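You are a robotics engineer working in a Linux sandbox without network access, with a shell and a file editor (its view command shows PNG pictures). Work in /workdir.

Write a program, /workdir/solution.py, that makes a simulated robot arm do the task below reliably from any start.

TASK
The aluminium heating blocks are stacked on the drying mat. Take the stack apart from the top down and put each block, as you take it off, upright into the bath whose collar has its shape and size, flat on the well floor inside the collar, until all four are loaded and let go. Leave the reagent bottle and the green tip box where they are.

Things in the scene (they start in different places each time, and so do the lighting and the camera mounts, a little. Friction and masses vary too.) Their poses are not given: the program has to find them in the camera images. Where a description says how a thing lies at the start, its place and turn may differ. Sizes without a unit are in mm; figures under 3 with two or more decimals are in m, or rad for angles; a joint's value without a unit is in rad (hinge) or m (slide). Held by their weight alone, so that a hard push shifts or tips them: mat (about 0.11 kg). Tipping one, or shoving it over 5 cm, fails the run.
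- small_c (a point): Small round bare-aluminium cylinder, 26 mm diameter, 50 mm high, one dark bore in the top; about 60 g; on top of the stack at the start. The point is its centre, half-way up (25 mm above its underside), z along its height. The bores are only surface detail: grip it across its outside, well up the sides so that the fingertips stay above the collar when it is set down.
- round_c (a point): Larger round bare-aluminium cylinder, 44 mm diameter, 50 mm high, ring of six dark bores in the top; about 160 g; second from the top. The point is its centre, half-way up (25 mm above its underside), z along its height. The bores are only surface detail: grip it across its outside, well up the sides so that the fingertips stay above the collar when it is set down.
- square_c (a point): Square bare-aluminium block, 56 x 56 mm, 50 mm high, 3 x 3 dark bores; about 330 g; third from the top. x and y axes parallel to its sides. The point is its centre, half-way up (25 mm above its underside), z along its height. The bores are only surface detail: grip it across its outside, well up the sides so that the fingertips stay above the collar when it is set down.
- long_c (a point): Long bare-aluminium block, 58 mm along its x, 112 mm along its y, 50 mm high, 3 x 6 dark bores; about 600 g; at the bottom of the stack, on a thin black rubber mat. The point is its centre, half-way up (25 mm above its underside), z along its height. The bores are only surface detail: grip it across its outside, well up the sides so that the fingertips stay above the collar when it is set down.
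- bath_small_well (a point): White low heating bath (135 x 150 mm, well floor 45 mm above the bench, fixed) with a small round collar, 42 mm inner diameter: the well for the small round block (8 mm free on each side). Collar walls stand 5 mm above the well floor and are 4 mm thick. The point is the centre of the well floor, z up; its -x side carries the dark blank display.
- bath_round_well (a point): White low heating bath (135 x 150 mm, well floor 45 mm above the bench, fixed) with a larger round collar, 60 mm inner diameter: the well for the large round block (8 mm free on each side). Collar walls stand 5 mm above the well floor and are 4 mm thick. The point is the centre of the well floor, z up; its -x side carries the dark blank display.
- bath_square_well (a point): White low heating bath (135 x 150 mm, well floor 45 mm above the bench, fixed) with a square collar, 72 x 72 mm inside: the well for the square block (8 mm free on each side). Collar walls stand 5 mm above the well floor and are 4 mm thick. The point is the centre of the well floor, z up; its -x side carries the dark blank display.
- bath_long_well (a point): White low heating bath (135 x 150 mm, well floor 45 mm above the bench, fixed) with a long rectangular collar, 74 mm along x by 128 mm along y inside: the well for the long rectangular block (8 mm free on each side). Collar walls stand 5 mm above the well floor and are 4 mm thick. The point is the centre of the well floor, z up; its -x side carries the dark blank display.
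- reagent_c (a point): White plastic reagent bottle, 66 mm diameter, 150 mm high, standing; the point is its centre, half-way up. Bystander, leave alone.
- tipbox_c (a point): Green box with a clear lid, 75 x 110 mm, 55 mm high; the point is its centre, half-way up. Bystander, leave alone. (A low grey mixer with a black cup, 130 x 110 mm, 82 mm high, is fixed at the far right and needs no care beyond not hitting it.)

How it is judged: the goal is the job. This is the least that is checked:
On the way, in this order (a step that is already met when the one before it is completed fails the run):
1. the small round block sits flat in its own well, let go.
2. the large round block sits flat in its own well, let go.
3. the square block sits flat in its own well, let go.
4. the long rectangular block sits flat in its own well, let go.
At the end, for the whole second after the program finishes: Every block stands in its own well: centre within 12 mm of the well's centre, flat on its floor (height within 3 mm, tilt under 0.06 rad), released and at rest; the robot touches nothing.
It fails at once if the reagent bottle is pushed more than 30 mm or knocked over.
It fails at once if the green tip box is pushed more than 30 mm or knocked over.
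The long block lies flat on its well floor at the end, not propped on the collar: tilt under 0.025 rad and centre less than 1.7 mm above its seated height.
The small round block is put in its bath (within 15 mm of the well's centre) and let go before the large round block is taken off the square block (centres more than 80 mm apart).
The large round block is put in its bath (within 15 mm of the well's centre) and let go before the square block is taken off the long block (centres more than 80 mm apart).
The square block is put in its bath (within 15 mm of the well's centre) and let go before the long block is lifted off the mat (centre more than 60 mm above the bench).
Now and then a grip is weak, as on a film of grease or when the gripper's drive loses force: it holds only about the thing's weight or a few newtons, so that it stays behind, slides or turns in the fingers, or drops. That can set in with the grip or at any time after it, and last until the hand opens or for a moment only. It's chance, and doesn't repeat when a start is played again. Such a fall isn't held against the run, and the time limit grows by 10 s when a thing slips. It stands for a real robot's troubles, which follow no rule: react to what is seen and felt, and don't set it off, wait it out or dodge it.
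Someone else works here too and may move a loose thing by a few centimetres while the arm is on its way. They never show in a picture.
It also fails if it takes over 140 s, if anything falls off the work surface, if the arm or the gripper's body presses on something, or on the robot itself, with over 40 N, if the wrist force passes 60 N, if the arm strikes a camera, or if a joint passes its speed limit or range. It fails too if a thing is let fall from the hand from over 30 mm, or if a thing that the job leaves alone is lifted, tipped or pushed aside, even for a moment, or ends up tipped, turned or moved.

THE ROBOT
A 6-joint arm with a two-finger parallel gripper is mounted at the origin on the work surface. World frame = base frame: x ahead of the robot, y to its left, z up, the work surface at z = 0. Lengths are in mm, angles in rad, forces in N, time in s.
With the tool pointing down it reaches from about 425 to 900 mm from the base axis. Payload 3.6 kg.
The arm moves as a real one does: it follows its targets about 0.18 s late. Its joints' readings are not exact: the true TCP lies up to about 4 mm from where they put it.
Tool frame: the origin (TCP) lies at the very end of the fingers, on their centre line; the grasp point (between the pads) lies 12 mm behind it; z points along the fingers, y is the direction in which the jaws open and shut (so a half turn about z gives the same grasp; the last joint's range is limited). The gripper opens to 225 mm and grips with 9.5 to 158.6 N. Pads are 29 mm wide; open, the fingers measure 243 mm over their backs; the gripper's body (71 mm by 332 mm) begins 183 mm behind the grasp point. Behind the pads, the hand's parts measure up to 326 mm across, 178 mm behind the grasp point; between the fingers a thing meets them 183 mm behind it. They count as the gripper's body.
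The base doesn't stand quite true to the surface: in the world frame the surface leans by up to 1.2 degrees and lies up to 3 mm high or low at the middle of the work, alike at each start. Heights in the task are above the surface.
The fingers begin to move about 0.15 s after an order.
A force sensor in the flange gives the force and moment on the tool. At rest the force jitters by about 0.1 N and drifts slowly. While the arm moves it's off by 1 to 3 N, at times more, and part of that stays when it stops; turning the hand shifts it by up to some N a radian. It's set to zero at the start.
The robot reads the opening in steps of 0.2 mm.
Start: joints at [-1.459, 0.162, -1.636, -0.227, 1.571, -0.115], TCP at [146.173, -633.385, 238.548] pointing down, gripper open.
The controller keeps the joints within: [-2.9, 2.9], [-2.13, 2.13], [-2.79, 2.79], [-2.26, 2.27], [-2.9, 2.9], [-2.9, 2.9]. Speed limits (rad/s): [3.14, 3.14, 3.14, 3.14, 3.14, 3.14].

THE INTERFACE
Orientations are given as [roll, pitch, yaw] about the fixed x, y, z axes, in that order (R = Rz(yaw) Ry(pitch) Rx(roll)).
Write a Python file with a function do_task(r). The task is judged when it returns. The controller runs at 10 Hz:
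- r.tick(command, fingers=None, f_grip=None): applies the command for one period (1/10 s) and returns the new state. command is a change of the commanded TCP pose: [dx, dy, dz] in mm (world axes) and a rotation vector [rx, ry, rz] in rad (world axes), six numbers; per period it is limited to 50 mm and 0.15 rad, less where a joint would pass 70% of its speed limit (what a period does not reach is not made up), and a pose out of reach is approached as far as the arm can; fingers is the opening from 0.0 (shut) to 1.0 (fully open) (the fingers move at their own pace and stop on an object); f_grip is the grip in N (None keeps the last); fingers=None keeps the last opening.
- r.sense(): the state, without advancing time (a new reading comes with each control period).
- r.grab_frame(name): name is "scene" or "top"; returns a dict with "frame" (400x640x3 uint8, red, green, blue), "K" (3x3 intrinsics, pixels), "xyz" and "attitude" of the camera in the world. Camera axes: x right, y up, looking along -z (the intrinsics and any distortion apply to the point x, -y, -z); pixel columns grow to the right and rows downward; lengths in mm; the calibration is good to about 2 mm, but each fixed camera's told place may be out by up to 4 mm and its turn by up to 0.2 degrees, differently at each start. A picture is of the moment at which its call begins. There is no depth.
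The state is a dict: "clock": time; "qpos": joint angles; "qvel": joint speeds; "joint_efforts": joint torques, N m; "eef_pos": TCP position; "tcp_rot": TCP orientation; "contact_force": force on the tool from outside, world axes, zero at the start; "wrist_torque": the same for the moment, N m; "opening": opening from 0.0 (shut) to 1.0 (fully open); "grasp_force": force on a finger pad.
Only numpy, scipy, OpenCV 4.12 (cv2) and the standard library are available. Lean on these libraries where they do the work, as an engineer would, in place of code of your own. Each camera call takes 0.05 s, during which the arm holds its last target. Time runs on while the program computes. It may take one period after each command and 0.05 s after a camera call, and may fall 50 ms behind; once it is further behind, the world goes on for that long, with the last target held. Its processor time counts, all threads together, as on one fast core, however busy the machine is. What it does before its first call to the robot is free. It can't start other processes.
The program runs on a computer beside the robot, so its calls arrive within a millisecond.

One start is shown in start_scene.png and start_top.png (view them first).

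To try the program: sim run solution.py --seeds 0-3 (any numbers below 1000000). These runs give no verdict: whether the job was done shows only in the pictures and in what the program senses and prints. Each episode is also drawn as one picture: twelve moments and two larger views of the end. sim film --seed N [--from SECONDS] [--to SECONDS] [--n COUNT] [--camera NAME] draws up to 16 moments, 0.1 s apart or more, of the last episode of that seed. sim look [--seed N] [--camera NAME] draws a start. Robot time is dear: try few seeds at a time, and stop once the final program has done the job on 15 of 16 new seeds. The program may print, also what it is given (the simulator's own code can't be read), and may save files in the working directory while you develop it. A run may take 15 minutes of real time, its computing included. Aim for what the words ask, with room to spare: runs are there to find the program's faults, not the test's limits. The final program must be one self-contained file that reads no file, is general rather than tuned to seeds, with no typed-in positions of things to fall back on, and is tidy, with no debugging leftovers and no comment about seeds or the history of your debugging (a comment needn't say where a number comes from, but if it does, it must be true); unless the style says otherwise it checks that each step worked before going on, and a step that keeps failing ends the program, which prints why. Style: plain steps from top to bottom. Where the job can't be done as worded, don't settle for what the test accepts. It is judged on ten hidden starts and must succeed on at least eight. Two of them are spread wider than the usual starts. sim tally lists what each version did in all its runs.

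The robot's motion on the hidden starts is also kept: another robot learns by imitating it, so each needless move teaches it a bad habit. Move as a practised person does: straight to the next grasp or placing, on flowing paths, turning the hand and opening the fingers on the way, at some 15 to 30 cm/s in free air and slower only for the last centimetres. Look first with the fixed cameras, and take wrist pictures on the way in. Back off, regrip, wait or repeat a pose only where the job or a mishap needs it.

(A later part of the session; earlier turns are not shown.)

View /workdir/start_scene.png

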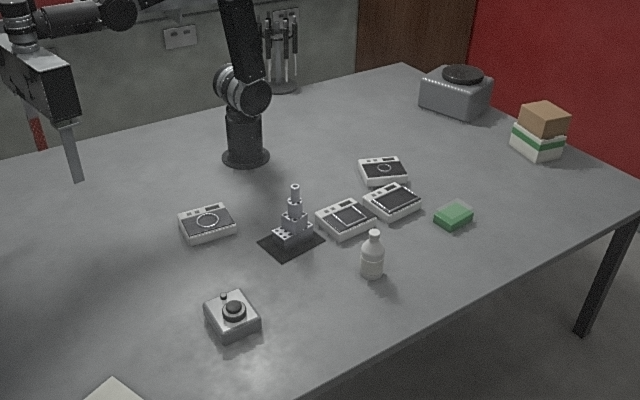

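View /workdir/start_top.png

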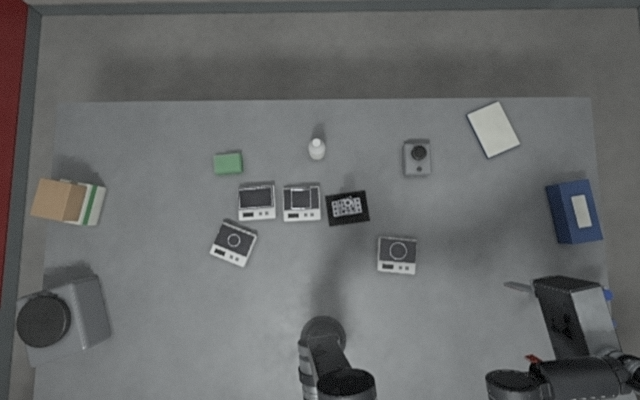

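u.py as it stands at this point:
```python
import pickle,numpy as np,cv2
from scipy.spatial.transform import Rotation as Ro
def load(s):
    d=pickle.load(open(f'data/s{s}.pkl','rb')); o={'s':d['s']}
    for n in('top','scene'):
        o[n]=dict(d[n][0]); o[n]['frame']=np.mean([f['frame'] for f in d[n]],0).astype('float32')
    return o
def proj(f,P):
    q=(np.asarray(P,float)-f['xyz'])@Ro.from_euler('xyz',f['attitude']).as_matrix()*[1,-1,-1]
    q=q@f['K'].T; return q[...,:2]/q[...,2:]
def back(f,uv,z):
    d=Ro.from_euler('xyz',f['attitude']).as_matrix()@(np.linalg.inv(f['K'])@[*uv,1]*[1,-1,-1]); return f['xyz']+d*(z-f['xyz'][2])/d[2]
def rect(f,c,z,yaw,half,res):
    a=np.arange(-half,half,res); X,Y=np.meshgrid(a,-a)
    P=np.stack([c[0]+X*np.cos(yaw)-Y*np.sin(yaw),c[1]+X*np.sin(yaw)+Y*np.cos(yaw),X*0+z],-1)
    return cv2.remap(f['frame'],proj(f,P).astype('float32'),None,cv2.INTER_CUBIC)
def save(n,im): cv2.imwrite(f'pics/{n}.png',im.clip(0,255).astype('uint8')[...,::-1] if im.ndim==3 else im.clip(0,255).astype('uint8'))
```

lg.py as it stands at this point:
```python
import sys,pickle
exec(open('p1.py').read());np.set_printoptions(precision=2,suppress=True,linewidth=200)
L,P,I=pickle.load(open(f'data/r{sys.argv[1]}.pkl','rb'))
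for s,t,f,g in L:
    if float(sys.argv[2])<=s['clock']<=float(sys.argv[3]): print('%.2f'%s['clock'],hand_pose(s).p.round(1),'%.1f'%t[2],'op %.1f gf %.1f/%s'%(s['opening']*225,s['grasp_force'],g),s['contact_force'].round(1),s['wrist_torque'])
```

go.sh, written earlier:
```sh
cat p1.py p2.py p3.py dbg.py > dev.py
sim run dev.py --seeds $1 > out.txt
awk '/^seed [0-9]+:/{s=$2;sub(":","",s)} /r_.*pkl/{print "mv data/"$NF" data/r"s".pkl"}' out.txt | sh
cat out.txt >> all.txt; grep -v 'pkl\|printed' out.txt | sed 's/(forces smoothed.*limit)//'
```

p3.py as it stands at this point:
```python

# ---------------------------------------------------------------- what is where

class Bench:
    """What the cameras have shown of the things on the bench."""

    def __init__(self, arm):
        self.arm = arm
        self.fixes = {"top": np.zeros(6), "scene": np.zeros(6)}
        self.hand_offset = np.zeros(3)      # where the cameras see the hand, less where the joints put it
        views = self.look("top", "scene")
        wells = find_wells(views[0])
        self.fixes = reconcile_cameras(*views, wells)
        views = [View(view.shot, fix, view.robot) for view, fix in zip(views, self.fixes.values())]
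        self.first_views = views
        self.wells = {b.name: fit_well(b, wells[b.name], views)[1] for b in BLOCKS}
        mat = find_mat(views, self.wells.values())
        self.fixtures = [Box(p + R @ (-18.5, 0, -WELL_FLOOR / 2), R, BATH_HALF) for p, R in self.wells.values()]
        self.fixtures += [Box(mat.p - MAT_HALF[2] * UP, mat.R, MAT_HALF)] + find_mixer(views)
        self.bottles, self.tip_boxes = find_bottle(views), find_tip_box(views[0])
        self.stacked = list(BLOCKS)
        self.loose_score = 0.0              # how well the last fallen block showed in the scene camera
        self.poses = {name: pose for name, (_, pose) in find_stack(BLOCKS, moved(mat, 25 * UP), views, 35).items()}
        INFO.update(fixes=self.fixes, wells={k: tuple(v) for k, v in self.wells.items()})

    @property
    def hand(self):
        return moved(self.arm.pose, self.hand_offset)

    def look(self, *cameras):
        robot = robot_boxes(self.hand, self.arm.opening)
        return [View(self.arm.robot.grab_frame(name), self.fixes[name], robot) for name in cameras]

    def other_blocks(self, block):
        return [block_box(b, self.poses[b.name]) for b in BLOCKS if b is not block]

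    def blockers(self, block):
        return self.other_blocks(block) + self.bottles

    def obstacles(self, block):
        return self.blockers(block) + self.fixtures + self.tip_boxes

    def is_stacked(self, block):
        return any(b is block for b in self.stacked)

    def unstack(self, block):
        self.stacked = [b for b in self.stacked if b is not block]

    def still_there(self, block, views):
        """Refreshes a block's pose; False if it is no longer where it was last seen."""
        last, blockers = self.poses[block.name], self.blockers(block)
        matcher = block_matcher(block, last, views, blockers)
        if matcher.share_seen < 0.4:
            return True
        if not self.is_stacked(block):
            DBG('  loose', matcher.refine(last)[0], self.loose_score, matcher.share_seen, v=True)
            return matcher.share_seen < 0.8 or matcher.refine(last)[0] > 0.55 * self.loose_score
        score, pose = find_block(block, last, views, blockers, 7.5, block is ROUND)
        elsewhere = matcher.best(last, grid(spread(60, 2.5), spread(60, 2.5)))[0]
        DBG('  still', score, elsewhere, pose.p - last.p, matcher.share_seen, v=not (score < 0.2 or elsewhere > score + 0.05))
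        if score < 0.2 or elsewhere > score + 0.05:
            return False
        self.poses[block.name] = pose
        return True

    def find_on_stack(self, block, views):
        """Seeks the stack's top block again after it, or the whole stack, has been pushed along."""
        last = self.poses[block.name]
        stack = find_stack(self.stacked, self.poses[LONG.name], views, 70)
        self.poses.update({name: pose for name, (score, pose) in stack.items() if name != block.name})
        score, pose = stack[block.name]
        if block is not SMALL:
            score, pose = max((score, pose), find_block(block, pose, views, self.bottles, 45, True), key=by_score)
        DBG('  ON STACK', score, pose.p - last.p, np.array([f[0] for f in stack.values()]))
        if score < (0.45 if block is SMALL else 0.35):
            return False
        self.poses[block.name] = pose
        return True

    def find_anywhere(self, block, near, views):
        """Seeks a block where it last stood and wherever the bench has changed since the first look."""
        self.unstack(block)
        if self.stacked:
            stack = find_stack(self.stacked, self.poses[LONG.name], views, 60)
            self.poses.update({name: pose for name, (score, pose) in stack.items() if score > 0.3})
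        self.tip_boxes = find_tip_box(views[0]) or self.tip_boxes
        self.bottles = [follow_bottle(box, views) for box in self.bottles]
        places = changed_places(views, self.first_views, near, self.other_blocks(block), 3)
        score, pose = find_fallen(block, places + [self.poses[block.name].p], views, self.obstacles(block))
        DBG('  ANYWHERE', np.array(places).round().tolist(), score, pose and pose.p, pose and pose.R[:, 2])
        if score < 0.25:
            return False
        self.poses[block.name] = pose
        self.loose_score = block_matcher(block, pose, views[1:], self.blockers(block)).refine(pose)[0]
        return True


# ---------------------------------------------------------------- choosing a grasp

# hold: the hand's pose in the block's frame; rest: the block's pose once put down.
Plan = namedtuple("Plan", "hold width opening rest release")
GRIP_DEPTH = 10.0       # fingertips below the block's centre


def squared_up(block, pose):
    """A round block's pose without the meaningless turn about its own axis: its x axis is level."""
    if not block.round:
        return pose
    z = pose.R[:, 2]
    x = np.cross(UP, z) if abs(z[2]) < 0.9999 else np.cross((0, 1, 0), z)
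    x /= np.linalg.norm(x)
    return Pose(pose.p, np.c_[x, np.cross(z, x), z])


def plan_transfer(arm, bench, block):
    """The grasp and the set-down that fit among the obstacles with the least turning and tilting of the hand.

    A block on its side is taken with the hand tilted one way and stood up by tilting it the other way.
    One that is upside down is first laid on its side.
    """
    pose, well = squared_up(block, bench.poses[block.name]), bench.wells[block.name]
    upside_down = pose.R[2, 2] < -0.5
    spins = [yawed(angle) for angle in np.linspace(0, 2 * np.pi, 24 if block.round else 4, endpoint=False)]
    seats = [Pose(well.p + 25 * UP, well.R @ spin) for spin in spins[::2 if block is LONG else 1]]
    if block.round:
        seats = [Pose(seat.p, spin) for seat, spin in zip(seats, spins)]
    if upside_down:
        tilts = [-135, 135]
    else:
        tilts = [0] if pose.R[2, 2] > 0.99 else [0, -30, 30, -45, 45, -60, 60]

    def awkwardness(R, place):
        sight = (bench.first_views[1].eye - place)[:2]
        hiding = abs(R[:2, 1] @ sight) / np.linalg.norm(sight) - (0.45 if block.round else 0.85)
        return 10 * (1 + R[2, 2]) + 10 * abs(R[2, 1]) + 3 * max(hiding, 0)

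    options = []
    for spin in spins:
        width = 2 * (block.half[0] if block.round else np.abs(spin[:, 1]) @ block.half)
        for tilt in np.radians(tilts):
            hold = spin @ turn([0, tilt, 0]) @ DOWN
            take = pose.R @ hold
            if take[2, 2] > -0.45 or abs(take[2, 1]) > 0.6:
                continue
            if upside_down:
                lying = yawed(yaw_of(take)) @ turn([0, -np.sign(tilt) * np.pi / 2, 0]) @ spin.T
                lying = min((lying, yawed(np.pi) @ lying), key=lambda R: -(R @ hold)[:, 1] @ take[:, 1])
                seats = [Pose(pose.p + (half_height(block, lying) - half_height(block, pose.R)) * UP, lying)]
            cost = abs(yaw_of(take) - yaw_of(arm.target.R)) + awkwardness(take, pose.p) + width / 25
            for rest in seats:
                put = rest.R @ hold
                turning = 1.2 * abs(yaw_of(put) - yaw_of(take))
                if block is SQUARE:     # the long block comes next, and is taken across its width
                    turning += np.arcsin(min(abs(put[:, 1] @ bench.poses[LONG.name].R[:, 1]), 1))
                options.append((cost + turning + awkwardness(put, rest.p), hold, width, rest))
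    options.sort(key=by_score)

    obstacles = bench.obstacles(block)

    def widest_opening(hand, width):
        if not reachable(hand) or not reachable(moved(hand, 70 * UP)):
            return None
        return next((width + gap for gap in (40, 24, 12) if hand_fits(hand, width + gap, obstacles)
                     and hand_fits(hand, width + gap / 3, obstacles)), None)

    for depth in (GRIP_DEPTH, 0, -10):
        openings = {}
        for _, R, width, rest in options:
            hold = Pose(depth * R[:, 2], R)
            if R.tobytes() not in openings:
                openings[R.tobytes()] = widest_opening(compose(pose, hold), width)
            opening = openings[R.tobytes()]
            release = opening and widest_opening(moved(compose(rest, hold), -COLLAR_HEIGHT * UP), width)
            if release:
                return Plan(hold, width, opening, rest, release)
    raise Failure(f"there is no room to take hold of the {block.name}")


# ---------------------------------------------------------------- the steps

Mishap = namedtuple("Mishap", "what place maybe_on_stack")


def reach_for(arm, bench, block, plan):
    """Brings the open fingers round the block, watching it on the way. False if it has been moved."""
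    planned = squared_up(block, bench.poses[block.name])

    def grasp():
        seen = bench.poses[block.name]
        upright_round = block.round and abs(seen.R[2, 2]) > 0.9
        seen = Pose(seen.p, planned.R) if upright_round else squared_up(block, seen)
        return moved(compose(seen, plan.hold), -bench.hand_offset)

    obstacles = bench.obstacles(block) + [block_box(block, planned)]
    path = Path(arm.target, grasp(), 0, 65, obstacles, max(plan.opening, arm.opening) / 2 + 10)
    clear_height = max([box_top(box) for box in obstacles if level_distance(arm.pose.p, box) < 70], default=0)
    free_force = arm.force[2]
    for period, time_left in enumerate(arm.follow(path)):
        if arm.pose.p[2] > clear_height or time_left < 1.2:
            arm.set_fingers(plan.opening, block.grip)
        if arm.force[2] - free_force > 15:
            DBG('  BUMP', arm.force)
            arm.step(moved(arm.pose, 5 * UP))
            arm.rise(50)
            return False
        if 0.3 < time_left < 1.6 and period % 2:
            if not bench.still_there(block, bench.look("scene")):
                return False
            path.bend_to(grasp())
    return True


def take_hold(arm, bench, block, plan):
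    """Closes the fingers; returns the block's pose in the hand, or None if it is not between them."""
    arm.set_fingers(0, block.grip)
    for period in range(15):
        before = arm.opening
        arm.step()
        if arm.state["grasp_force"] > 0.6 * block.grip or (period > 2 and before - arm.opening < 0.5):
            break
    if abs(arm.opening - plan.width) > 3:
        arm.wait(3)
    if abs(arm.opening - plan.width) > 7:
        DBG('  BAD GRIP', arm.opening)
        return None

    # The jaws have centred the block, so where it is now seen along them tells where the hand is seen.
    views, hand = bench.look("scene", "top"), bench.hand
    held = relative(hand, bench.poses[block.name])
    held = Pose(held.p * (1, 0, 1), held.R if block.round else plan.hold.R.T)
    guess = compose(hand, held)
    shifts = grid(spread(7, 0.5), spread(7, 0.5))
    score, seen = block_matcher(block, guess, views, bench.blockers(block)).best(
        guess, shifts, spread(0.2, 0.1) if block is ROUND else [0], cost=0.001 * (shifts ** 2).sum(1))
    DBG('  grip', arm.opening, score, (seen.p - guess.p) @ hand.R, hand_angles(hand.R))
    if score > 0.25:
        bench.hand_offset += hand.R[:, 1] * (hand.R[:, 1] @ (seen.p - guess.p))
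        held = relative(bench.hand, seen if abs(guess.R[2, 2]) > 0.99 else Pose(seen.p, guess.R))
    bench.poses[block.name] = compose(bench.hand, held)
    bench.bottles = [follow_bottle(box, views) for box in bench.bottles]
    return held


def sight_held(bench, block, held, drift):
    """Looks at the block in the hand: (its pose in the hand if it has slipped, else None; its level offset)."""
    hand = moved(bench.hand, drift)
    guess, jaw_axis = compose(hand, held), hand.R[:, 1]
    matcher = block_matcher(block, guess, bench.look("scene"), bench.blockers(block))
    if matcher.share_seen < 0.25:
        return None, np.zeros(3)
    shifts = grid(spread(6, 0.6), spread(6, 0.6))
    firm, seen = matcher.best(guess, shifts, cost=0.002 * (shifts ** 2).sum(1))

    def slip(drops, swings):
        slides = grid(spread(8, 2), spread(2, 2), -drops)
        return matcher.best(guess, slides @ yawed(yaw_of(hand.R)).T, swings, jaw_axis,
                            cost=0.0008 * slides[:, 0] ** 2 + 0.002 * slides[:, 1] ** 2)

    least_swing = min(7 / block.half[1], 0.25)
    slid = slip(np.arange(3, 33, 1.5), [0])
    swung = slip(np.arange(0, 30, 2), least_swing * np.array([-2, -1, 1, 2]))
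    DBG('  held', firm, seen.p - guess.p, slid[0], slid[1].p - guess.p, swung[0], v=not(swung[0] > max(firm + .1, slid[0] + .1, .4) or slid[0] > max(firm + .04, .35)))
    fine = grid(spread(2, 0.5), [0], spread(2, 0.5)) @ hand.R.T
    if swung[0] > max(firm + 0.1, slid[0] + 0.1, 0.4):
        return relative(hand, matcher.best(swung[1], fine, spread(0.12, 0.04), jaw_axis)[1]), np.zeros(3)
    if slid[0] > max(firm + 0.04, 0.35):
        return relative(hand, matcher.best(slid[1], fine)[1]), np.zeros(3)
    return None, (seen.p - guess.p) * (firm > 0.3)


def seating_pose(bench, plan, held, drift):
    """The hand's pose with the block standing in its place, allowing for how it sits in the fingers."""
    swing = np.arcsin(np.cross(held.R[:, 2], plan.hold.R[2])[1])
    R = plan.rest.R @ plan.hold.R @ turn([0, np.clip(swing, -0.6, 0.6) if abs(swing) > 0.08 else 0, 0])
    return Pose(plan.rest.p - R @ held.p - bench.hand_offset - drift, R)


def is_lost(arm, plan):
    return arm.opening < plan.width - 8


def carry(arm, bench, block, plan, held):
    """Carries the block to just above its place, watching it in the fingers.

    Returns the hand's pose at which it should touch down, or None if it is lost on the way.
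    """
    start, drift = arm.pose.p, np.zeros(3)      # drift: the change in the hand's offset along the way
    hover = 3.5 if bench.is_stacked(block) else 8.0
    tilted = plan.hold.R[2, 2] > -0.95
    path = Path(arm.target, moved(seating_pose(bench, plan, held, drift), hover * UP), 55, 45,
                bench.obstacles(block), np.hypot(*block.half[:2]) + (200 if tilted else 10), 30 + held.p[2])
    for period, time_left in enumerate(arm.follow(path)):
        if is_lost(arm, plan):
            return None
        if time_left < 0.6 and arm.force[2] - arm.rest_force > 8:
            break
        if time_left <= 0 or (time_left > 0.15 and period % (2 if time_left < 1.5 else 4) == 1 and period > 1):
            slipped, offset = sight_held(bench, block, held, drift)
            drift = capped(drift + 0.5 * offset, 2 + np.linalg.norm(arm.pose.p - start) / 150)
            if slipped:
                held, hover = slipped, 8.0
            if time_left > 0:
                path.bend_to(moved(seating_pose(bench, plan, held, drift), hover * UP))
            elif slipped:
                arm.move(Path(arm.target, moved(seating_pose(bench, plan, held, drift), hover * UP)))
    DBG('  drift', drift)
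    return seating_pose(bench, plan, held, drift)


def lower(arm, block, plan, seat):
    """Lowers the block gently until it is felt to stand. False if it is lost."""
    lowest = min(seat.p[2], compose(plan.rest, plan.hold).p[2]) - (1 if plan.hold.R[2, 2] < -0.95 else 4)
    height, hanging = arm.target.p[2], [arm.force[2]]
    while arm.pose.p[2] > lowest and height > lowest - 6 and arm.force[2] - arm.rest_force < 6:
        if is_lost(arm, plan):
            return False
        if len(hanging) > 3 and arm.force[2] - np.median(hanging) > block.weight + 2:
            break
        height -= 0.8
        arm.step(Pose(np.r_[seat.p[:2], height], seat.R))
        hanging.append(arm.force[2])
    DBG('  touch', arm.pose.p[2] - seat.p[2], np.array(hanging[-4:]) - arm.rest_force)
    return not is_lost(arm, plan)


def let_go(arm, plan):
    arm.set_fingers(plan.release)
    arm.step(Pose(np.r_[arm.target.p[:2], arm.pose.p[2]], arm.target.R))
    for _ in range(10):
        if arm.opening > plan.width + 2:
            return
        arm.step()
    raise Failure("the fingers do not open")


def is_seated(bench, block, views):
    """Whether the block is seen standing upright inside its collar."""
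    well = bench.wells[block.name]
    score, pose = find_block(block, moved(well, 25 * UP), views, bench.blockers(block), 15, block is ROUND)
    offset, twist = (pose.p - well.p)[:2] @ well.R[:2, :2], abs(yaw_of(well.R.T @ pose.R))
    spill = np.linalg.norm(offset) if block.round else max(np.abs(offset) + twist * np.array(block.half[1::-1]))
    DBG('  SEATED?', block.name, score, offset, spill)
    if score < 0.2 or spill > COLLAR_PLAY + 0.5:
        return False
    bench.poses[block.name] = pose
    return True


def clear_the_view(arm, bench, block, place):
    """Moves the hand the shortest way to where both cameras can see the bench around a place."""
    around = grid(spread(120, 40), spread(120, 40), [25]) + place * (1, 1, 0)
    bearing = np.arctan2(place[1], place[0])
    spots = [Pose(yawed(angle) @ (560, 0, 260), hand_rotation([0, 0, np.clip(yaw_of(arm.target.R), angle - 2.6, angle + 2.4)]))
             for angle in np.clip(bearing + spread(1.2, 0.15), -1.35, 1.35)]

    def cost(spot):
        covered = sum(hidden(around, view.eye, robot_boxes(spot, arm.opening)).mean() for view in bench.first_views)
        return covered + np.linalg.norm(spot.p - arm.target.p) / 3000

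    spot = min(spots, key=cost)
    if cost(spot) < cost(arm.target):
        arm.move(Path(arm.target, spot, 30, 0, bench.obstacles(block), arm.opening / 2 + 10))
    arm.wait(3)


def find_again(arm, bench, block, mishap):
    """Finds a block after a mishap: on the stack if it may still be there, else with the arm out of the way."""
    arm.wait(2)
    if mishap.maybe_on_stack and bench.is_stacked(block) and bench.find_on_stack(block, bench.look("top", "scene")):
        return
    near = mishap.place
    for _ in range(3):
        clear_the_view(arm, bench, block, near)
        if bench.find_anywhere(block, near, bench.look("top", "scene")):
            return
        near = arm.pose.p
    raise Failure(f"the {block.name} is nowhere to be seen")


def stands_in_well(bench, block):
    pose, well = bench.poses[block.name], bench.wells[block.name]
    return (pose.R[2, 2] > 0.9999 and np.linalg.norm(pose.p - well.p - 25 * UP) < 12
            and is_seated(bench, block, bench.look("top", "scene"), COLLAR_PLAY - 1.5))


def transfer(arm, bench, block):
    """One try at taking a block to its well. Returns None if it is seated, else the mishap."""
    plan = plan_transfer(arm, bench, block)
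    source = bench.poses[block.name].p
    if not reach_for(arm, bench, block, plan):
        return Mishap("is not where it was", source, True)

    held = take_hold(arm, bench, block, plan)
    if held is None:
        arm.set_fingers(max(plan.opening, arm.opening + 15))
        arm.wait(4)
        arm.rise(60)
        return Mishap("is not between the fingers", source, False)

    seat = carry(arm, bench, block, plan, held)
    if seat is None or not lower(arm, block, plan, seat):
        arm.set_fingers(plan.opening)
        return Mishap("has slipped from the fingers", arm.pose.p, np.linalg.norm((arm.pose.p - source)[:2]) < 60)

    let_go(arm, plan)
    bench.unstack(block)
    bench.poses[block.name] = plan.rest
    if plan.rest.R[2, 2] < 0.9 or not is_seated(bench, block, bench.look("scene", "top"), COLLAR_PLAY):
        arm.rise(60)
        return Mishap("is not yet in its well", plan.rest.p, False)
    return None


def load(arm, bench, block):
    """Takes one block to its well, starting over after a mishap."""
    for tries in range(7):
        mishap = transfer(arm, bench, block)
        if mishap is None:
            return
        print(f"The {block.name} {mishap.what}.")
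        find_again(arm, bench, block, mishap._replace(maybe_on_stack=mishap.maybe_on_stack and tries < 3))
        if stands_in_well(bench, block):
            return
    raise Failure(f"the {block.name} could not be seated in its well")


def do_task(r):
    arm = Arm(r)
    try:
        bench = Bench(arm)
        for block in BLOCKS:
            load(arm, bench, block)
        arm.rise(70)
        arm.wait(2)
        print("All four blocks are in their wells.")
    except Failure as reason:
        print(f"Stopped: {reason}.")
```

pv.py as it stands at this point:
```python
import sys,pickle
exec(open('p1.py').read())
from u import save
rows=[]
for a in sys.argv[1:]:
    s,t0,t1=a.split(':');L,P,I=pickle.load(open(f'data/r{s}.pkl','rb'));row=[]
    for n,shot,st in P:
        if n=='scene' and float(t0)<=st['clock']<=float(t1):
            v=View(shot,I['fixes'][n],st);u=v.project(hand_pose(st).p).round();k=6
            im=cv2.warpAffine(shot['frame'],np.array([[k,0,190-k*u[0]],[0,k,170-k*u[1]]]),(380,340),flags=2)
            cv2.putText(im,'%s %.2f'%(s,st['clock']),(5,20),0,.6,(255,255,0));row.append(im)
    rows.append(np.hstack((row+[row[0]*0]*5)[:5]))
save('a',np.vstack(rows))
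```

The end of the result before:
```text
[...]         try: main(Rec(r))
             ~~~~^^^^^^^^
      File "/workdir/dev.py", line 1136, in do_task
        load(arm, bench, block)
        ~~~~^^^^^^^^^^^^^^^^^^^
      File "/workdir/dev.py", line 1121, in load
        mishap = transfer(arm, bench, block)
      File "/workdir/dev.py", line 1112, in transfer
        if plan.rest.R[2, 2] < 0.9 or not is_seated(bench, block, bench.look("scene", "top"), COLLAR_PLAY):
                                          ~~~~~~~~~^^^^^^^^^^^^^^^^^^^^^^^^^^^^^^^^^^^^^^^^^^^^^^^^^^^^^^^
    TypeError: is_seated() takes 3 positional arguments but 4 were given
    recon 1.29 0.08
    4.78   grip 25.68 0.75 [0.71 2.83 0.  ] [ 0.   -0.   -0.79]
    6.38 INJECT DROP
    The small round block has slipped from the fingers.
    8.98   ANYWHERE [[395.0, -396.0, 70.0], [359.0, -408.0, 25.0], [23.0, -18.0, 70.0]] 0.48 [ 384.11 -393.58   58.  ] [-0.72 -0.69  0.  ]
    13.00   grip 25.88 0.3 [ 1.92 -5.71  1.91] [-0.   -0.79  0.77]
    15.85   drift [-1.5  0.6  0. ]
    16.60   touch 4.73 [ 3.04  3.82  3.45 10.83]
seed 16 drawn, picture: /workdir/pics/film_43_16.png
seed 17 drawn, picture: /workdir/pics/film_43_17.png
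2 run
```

```bash
cd /workdir; cat > ed.py <<'E'
exec(open('edlib.py').read());s=open('p3.py').read()
rep("def is_seated(bench, block, views):","def is_seated(bench, block, views, play):");rep("spill > COLLAR_PLAY + 0.5","spill > play")
rep("standing upright inside its collar.","standing upright in its well, no part of it more than `play` out of place.")
open('p3.py','w').write(s)
E
python3 ed.py; cat > pw.py <<'E'
import sys,pickle
exec(open('p1.py').read())
from u import save
rows=[]
for a in sys.argv[1:]:
    s,t0,t1,x,y=a.split(':');L,P,I=pickle.load(open(f'data/r{s}.pkl','rb'));row=[]
    Q=[p for p in P if float(t0)<=p[2]['clock']<=float(t1)]
    for n,shot,st in (Q if len(Q)<5 else Q[:2]+[Q[len(Q)//2],Q[-1]]):
            v=Camera(shot,I['fixes'][n]);u=v.project(np.array([float(x),float(y),60])).round();k=4
            im=cv2.warpAffine(shot['frame'],np.array([[k,0,240-k*u[0]],[0,k,220-k*u[1]]]),(480,440),flags=2)
            cv2.putText(im,'%s %.2f'%(s,st['clock']),(5,20),0,.6,(255,255,0));row.append(im)
    rows.append(np.hstack((row+[row[0]*0]*4)[:4]))
save('b',np.vstack(rows))
E
python3 pw.py 16:7.9:9:520:-330 17:8.9:17:384:-393; python3 pv.py 14:5.1:6.7 17:14.5:17; cp data/r16.pkl data/d16.pkl; cp data/r17.pkl data/d17.pkl; python3 lg.py 17 12.5 17
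```

View /workdir/pics/b.png

View /workdir/pics/a.png

```text
12.50 [ 383.6 -396.3   71.2] 58.0 op 66.0 gf 0.0/15.0 [-0.6 -3.5 -1.9] [-1.88  1.98  0.02]
12.60 [ 384.5 -394.8   64.6] 58.0 op 66.0 gf 0.0/15.0 [-1.  -3.3 -1.5] [-1.88  1.96  0.03]
12.70 [ 385.2 -393.6   61.3] 58.0 op 63.2 gf 0.0/15.0 [-0.5 -2.9 -1.2] [-1.85  1.95  0.01]
12.80 [ 386.  -393.2   60.2] 58.0 op 51.4 gf 1.6/15.0 [ 1.1 -5.2  1.7] [-2.08  0.92 -0.73]
12.90 [ 386.7 -393.3   60. ] 58.0 op 38.0 gf 0.8/15.0 [ 0.8 -5.1  1.3] [-1.94  1.34 -0.42]
13.00 [ 386.5 -392.1   59.1] 58.0 op 25.9 gf 13.0/15.0 [-8.   2.1  3.1] [0.22 2.95 2.08]
13.20 [ 386.5 -392.    59. ] 63.3 op 25.9 gf 15.3/15.0 [-7.5 -0.9  6.9] [0.23 2.56 1.81]
13.30 [ 386.4 -391.1   59.1] 75.0 op 25.7 gf 16.4/15.0 [-2.8 -9.2  3.9] [-2.14  1.69 -0.3 ]
13.40 [ 385.7 -387.4   63.9] 89.7 op 25.7 gf 14.9/15.0 [-1.  -1.8 -5.4] [-1.97  2.26  0.18]
13.50 [ 385.9 -388.3   75.8] 100.1 op 25.7 gf 14.9/15.0 [-0.  -2.8 -1. ] [-1.92  1.98  0.01]
13.60 [ 386.5 -389.2   87.5] 105.9 op 25.7 gf 14.9/15.0 [-0.4 -4.  -2.6] [-1.97  2.05 -0.01]
13.70 [ 386.9 -391.2   98.5] 108.6 op 25.7 gf 14.9/15.0 [-1.7 -5.3 -1. ] [-1.93  2.02 -0.  ]
13.85 [ 387.9 -393.7  107. ] 111.1 op 25.7 gf 14.9/15.0 [-2.8 -5.1 -3.2] [-1.82  1.96 -0.03]
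13.95 [ 387.8 -393.3  108.6] 112.4 op 25.7 gf 14.9/15.0 [-1.5 -3.4 -2. ] [-1.42  1.69 -0.  ]
14.05 [ 388.3 -393.5  110.5] 113.4 op 25.7 gf 14.9/15.0 [-1.4 -3.3 -0.8] [-1.15  1.4  -0.01]
14.15 [ 388.5 -393.5  111.7] 114.3 op 25.7 gf 14.9/15.0 [-1.4 -3.2 -0.8] [-0.92  1.21 -0.02]
14.30 [ 388.9 -394.   113.3] 115.3 op 25.7 gf 14.9/15.0 [-3.3 -3.9 -1.1] [-0.74  1.07 -0.04]
14.40 [ 388.6 -394.1  113.3] 115.8 op 25.7 gf 14.9/15.0 [-1.2 -4.4  1.6] [-0.59  0.53 -0.12]
14.55 [ 386.8 -390.8  111.3] 116.4 op 25.7 gf 14.9/15.0 [-4.7 -2.8 -5.4] [-0.04  0.58 -0.05]
14.65 [ 388.5 -394.2  115.4] 116.6 op 25.7 gf 14.9/15.0 [-1.3 -3.8  2.7] [-0.07 -0.09 -0.08]
14.80 [ 389.5 -395.1  116.7] 116.6 op 25.7 gf 14.9/15.0 [-4.1 -3.1  0.6] [ 0.23 -0.31 -0.13]
14.90 [ 389.5 -395.8  116.7] 116.5 op 25.7 gf 14.9/15.0 [-2.4 -3.   1. ] [ 0.36 -0.81 -0.15]
15.05 [ 390.5 -396.5  116.7] 115.9 op 25.7 gf 14.9/15.0 [-3.2 -2.8  1.7] [ 0.52 -1.06 -0.17]
15.15 [ 390.8 -397.5  116.4] 115.3 op 25.7 gf 14.9/15.0 [-2.  -3.1  1.9] [ 0.56 -1.59 -0.18]
15.30 [ 391.6 -398.   115.6] 113.3 op 25.7 gf 14.9/15.0 [-4.4 -3.   3. ] [ 0.68 -1.82 -0.25]
15.40 [ 392.4 -399.1  114.7] 109.1 op 25.7 gf 14.9/15.0 [-0.8 -2.8  2.2] [ 0.61 -2.38 -0.19]
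15.55 [ 392.7 -399.5  109.9] 92.9 op 25.7 gf 14.9/15.0 [-0.3 -2.2  2. ] [ 0.67 -2.78 -0.2 ]
15.65 [ 393.4 -400.6  102.2] 84.7 op 25.7 gf 14.9/15.0 [-0.7 -2.7  1.8] [ 0.64 -2.85 -0.17]
15.75 [ 391.7 -400.3   93.2] 81.1 op 25.7 gf 14.9/15.0 [-3.2 -1.3  0.8] [ 0.78 -2.81 -0.33]
15.85 [ 393.2 -401.9   87.7] 80.8 op 25.7 gf 14.9/15.0 [-1.4 -2.8  1.1] [ 0.62 -2.91 -0.16]
16.00 [ 395.4 -403.8   84.6] 80.0 op 25.7 gf 14.9/15.0 [-0.9 -3.1  2.9] [ 0.59 -2.89 -0.12]
16.10 [ 395.  -403.6   83. ] 79.2 op 25.7 gf 14.9/15.0 [-2.1 -3.4  1.8] [ 0.65 -2.81 -0.2 ]
16.20 [ 394.3 -403.2   81.3] 78.4 op 25.7 gf 14.9/15.0 [-2.2 -2.7  2. ] [ 0.64 -2.82 -0.19]
16.30 [ 393.9 -403.    80.1] 77.6 op 25.7 gf 14.9/15.0 [-1.7 -3.1  1.8] [ 0.65 -2.8  -0.18]
16.40 [ 393.6 -402.8   79. ] 76.8 op 25.7 gf 14.9/15.0 [-1.6 -2.8  2.6] [ 0.65 -2.81 -0.19]
16.50 [ 393.5 -402.7   78.1] 76.0 op 25.7 gf 14.9/15.0 [-1.6 -3.   2.3] [ 0.65 -2.79 -0.2 ]
16.60 [ 393.4 -403.1   77.5] 75.2 op 25.7 gf 14.9/15.0 [-3.1 -1.7  9.6] [ 0.55 -0.81 -0.61]
16.70 [ 393.3 -403.4   77.4] 77.5 op 25.7 gf 14.9/None [-4.2 -0.1 14. ] [ 0.7   0.5  -1.03]
16.80 [ 393.3 -403.3   77.3] 77.5 op 28.6 gf 0.0/None [-1.3 -3.2  2.8] [ 0.64 -2.78 -0.18]
```

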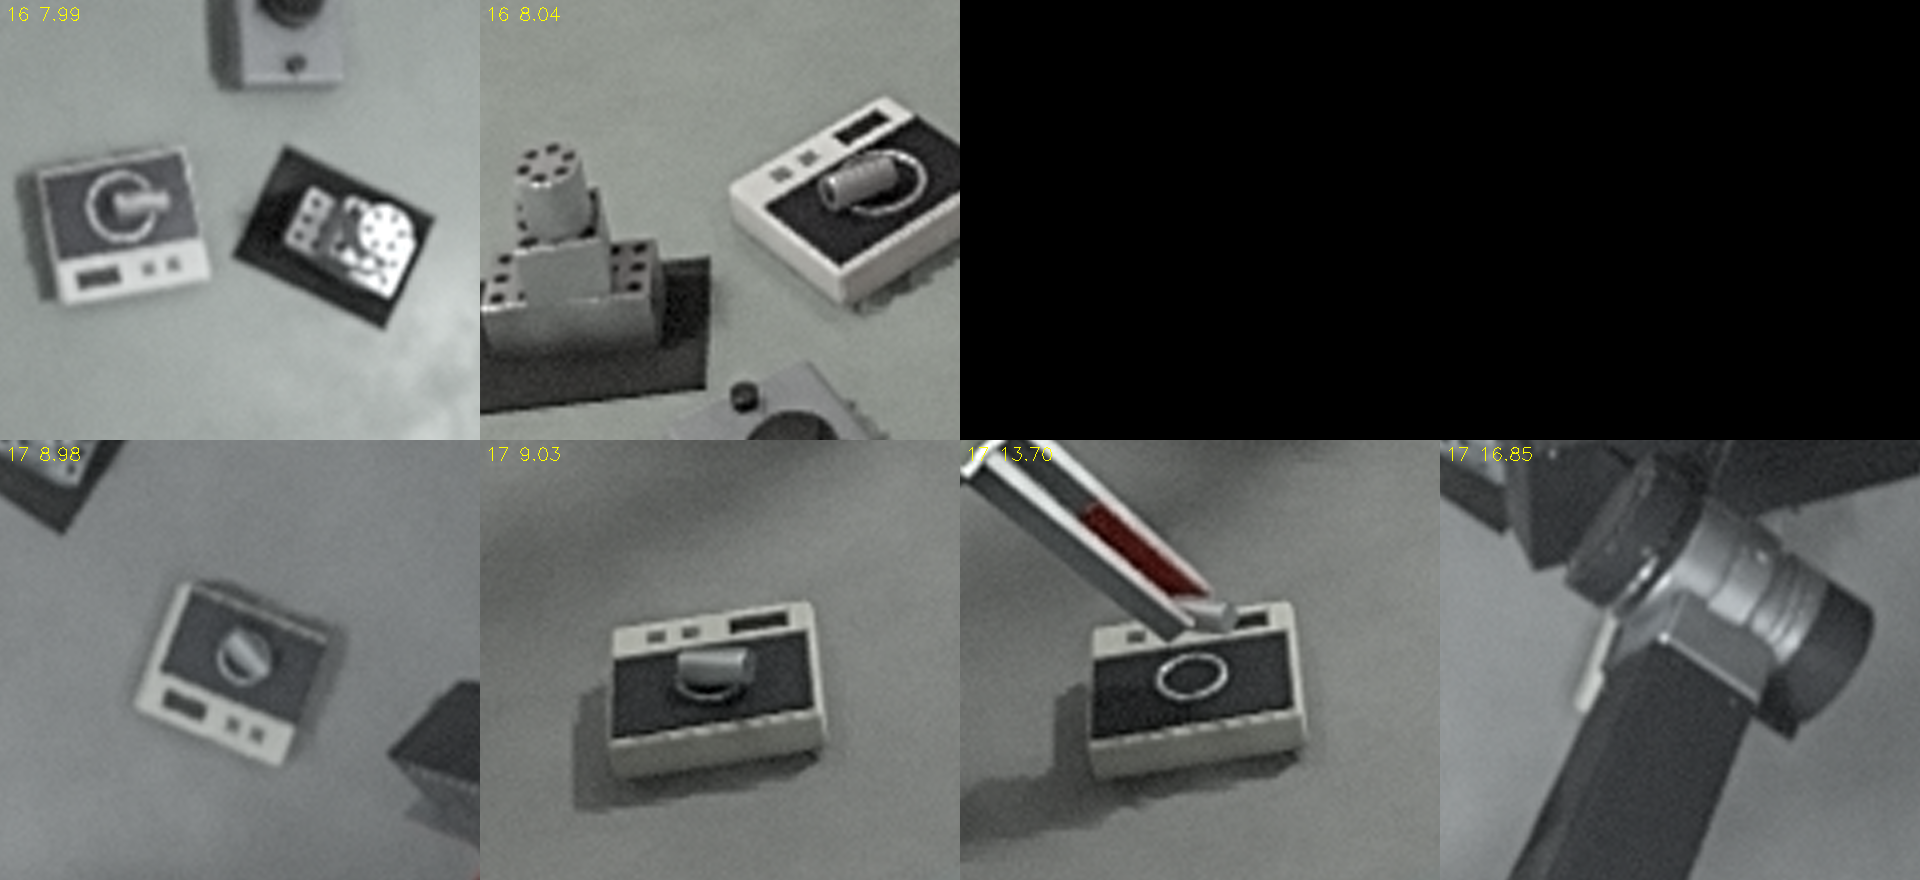

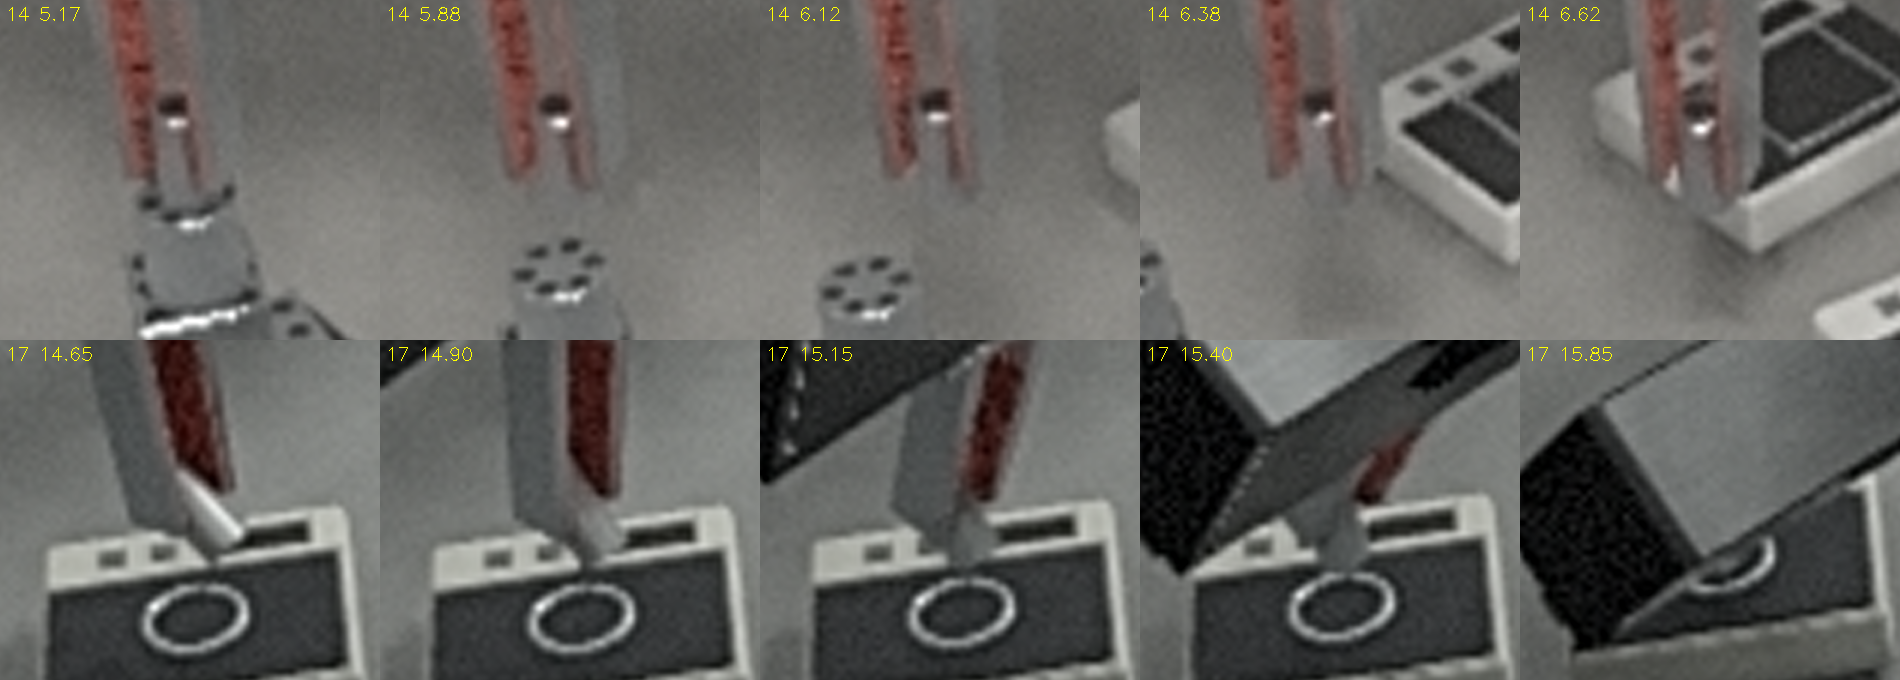

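```bash
cd /workdir; cat > inject.txt <<'E'
import random
DROP={26:random.randint(7,16),44:random.randint(7,15),56:random.randint(9,15),58:random.randint(9,14)}
def main(r):
    arm=Arm(r);bench=Bench(arm);INFO['cases']=[]
    for block in BLOCKS:
        m=transfer(arm,bench,block)
        if m is None: continue
        arm.wait(2);clear_the_view(arm,bench,block,m.place);v=bench.look('top','scene')
        INFO['cases'].append((block.name,m.place,PICS[-2:],{k:tuple(p) for k,p in bench.poses.items()}));del PICS[2:]
        bench.find_anywhere(block,m.place,v)
E
sh go.sh 18-21 | grep -v 'grip\|recon'; for i in 18 19 20 21; do cp data/r$i.pkl data/d$i.pkl; done
cat > t8.py <<'E'
import pickle,time,sys,copy
exec(''.join(open(f).read() for f in('p1.py','p2.py','p3.py')));OFFLINE=False;INFO={};DBG=lambda *a,**k:print(*a) if 'ANY' in a[0] else 0
np.set_printoptions(precision=2,suppress=True,linewidth=200)
from u import save
T=[]
for sd in sys.argv[1:]:
    L,P,I=pickle.load(open(f'data/d{sd}.pkl','rb'))
    class Fake:
        cur=P[:2]
        def sense(s):return s.cur[0][2]
        def grab_frame(s,n):return [p[1] for p in s.cur if p[0]==n][0]
    fk=Fake();a=Arm(fk);b=Bench(a)
    if 'cases' not in I:
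        i=[i for i,p in enumerate(P) if p[0]=='top'][2];I['cases']=[(SMALL.name,hand_pose([l[0] for l in L if l[0]['opening']<.09][0]).p,P[i:i+2],0)]
    for name,near,pics,poses in I['cases']:
        k=[x for x in BLOCKS if x.name==name][0];fk.cur=pics;a.state=fk.sense();V=b.look('top','scene');t=time.time()
        while b.stacked[0] is not k: o=b.stacked[0];b.unstack(o);b.poses[o.name]=Pose(*poses[o.name])
        print(sd,name[:6],end='');b.find_anywhere(k,near,V);p=b.poses[name];row=[]
        try: pl=plan_transfer(a,b,k);print('      plan',hand_angles(squared_up(k,p).R@pl.hold.R),hand_angles(pl.rest.R@pl.hold.R),pl.hold.p,pl.opening-pl.width,round(time.time()-t,2))
        except Failure as e: print('     ',e)
        for v in V:
            u=v.project(p.p).round();z=4;im=cv2.warpAffine(v.colour,np.array([[z,0,120-z*u[0]],[0,z,130-z*u[1]]]),(240,260),flags=2)
            for _,e,_ in block_matcher(k,p,[v],[]).parts:
                for q,pol in zip(((v.project(e[:,:3]@p.R.T+p.p)-u)*z+[120,130])[::2],e[::2,6]): cv2.circle(im,(round(q[0]),round(q[1])),1,(255,0,0) if pol else (0,255,0),-1)
            cv2.putText(im,sd+name[:6],(3,15),0,.5,(255,255,0));row.append(im)
        T.append(np.hstack(row))
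T+=[T[0]*0]*(-len(T)%4);save('a',np.vstack([np.hstack(T[i:i+4]) for i in range(0,len(T),4)]))
E
python3 t8.py 16 17 18 19 20 21 >/dev/null
```

View /workdir/pics/a.png

```text
seed 18: ran (34.93 s, 4.33 s of it while the program computed)
  peaks : {'wrist_N': 13.96, 'joint_speed': 0.37}
    7.03 INJECT DROP
    7.28   held 0.53 [ 3.6 -4.2  0. ] 0.61 [ 0.   0.  -4.5] 0.56
    9.58   ANYWHERE [[592.0, 335.0, 25.0], [598.0, 299.0, 25.0], [568.0, 365.0, 25.0]] 0.44 [580.86 337.75  13.  ] [-0.15  0.99  0.  ]
    14.63 INJECT DROP
    17.33   ANYWHERE [[537.0, 59.0, 25.0], [573.0, 47.0, 25.0], [357.0, 11.0, 25.0]] 0.43 [554.97  52.02  22.  ] [0.57 0.82 0.  ]
    24.82   ANYWHERE [[595.0, 331.0, 25.0], [631.0, 181.0, 70.0], [577.0, 31.0, 25.0]] 0.71 [635.44 167.86  79.  ] [0. 0. 1.]
    32.48   drift [-2.4  0.9  0. ]
    33.33   touch 0.01 [-8.46 -9.04 -5.83  1.89]
    33.52   SEATED? long block 0.52 [ 2.09 -0.55] 2.79
seed 19: ran (37.68 s, 8.23 s of it while the program computed)
  peaks : {'wrist_N': 8.65, 'joint_speed': 0.32}
    4.64 INJECT DROP
    7.19   ANYWHERE [[480.0, -251.0, 25.0], [486.0, -215.0, 70.0], [480.0, -287.0, 25.0]] 0.46 [ 476.77 -258.31   13.  ] [-0.32 -0.95  0.  ]
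    10.62 INJECT DROP
    13.62   ANYWHERE [[464.0, -322.0, 25.0], [482.0, -250.0, 25.0], [482.0, -286.0, 25.0]] 0.59 [ 470.72 -332.04   25.  ] [0. 0. 1.]
    19.84 INJECT DROP
    22.64   ANYWHERE [[393.0, -176.0, 70.0], [357.0, -170.0, 25.0], [471.0, -230.0, 70.0]] 0.76 [ 381.25 -174.54   25.  ] [0. 0. 1.]
    29.63 INJECT DROP
    32.33   ANYWHERE [[393.0, -178.0, 70.0], [483.0, -304.0, 25.0], [393.0, -136.0, 25.0]] 0.48 [ 377.26 -163.94   25.  ] [0. 0. 1.]
seed 20: ran (35.81 s, 7.51 s of it while the program computed)
  peaks : {'wrist_N': 16.45, 'joint_speed': 0.46}
    7.22   ANYWHERE [[231.0, 248.0, 25.0], [237.0, 212.0, 25.0], [171.0, 146.0, 25.0]] 0.68 [ 474.23 -135.67  179.  ] [0. 0. 1.]
    11.69 INJECT DROP
    14.39   ANYWHERE [[550.0, 244.0, 25.0], [760.0, 268.0, 25.0], [256.0, 190.0, 70.0]] 0.55 [530.08 253.79  22.  ] [ 0.89 -0.46  0.  ]
    20.11 INJECT DROP
    23.01   ANYWHERE [[491.0, -134.0, 70.0], [551.0, 238.0, 25.0], [623.0, -80.0, 25.0]] 0.64 [608.06 -51.27  28.  ] [-0.74  0.68  0.  ]
    28.53 INJECT DROP
    28.73   held 0.32 [-6.  -3.6  0. ] 0.78 [ 0.  0. -9.] 0.41
    31.18   ANYWHERE [[556.0, 249.0, 25.0], [406.0, -63.0, 25.0], [760.0, 267.0, 25.0]] 0.6 [ 392.88 -118.45   31.2 ] [-0.96  0.29 -0.05]
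seed 21: ran (36.17 s, 5.67 s of it while the program computed)
  peaks : {'wrist_N': 36.82, 'joint_speed': 0.29}
    6.58 INJECT DROP
    8.97   ANYWHERE [[416.0, -241.0, 25.0], [416.0, -277.0, 25.0], [422.0, -205.0, 25.0]] 0.36 [ 425.15 -237.89   13.  ] [0.52 0.85 0.  ]
    14.05 INJECT DROP
    14.25   held 0.25 [ 6.  -5.4  0. ] 0.56 [-1.41  1.41 -9.  ] 0.43
    16.35   ANYWHERE [[444.0, 108.0, 25.0], [480.0, 114.0, 25.0], [420.0, 78.0, 25.0]] 0.47 [453.55 107.8   22.  ] [-0.99 -0.12  0.  ]
    21.77 INJECT DROP
    22.22   held 0.16 [ 1.8 -4.8  0. ] 0.55 [ -0.59  -1.91 -19.5 ] 0.42
    22.67   drift [-1.2 -0.6  0. ]
    24.97   touch -8.15 [-4.23 -4.5  -4.26  1.86]
    25.17   SEATED? square block 0.62 [ 1.2  -1.51] 1.65
    29.02 INJECT DROP
    31.62   ANYWHERE [[582.0, 86.0, 70.0], [576.0, 122.0, 70.0], [480.0, 110.0, 25.0]] 0.45 [491.07 -22.4   23.  ] [-1.   -0.01  0.  ]
seed 18 drawn, picture: /workdir/pics/film_47_18.png
seed 19 drawn, picture: /workdir/pics/film_47_19.png
seed 20 drawn, picture: /workdir/pics/film_47_20.png
seed 21 drawn, picture: /workdir/pics/film_47_21.png
4 run
```

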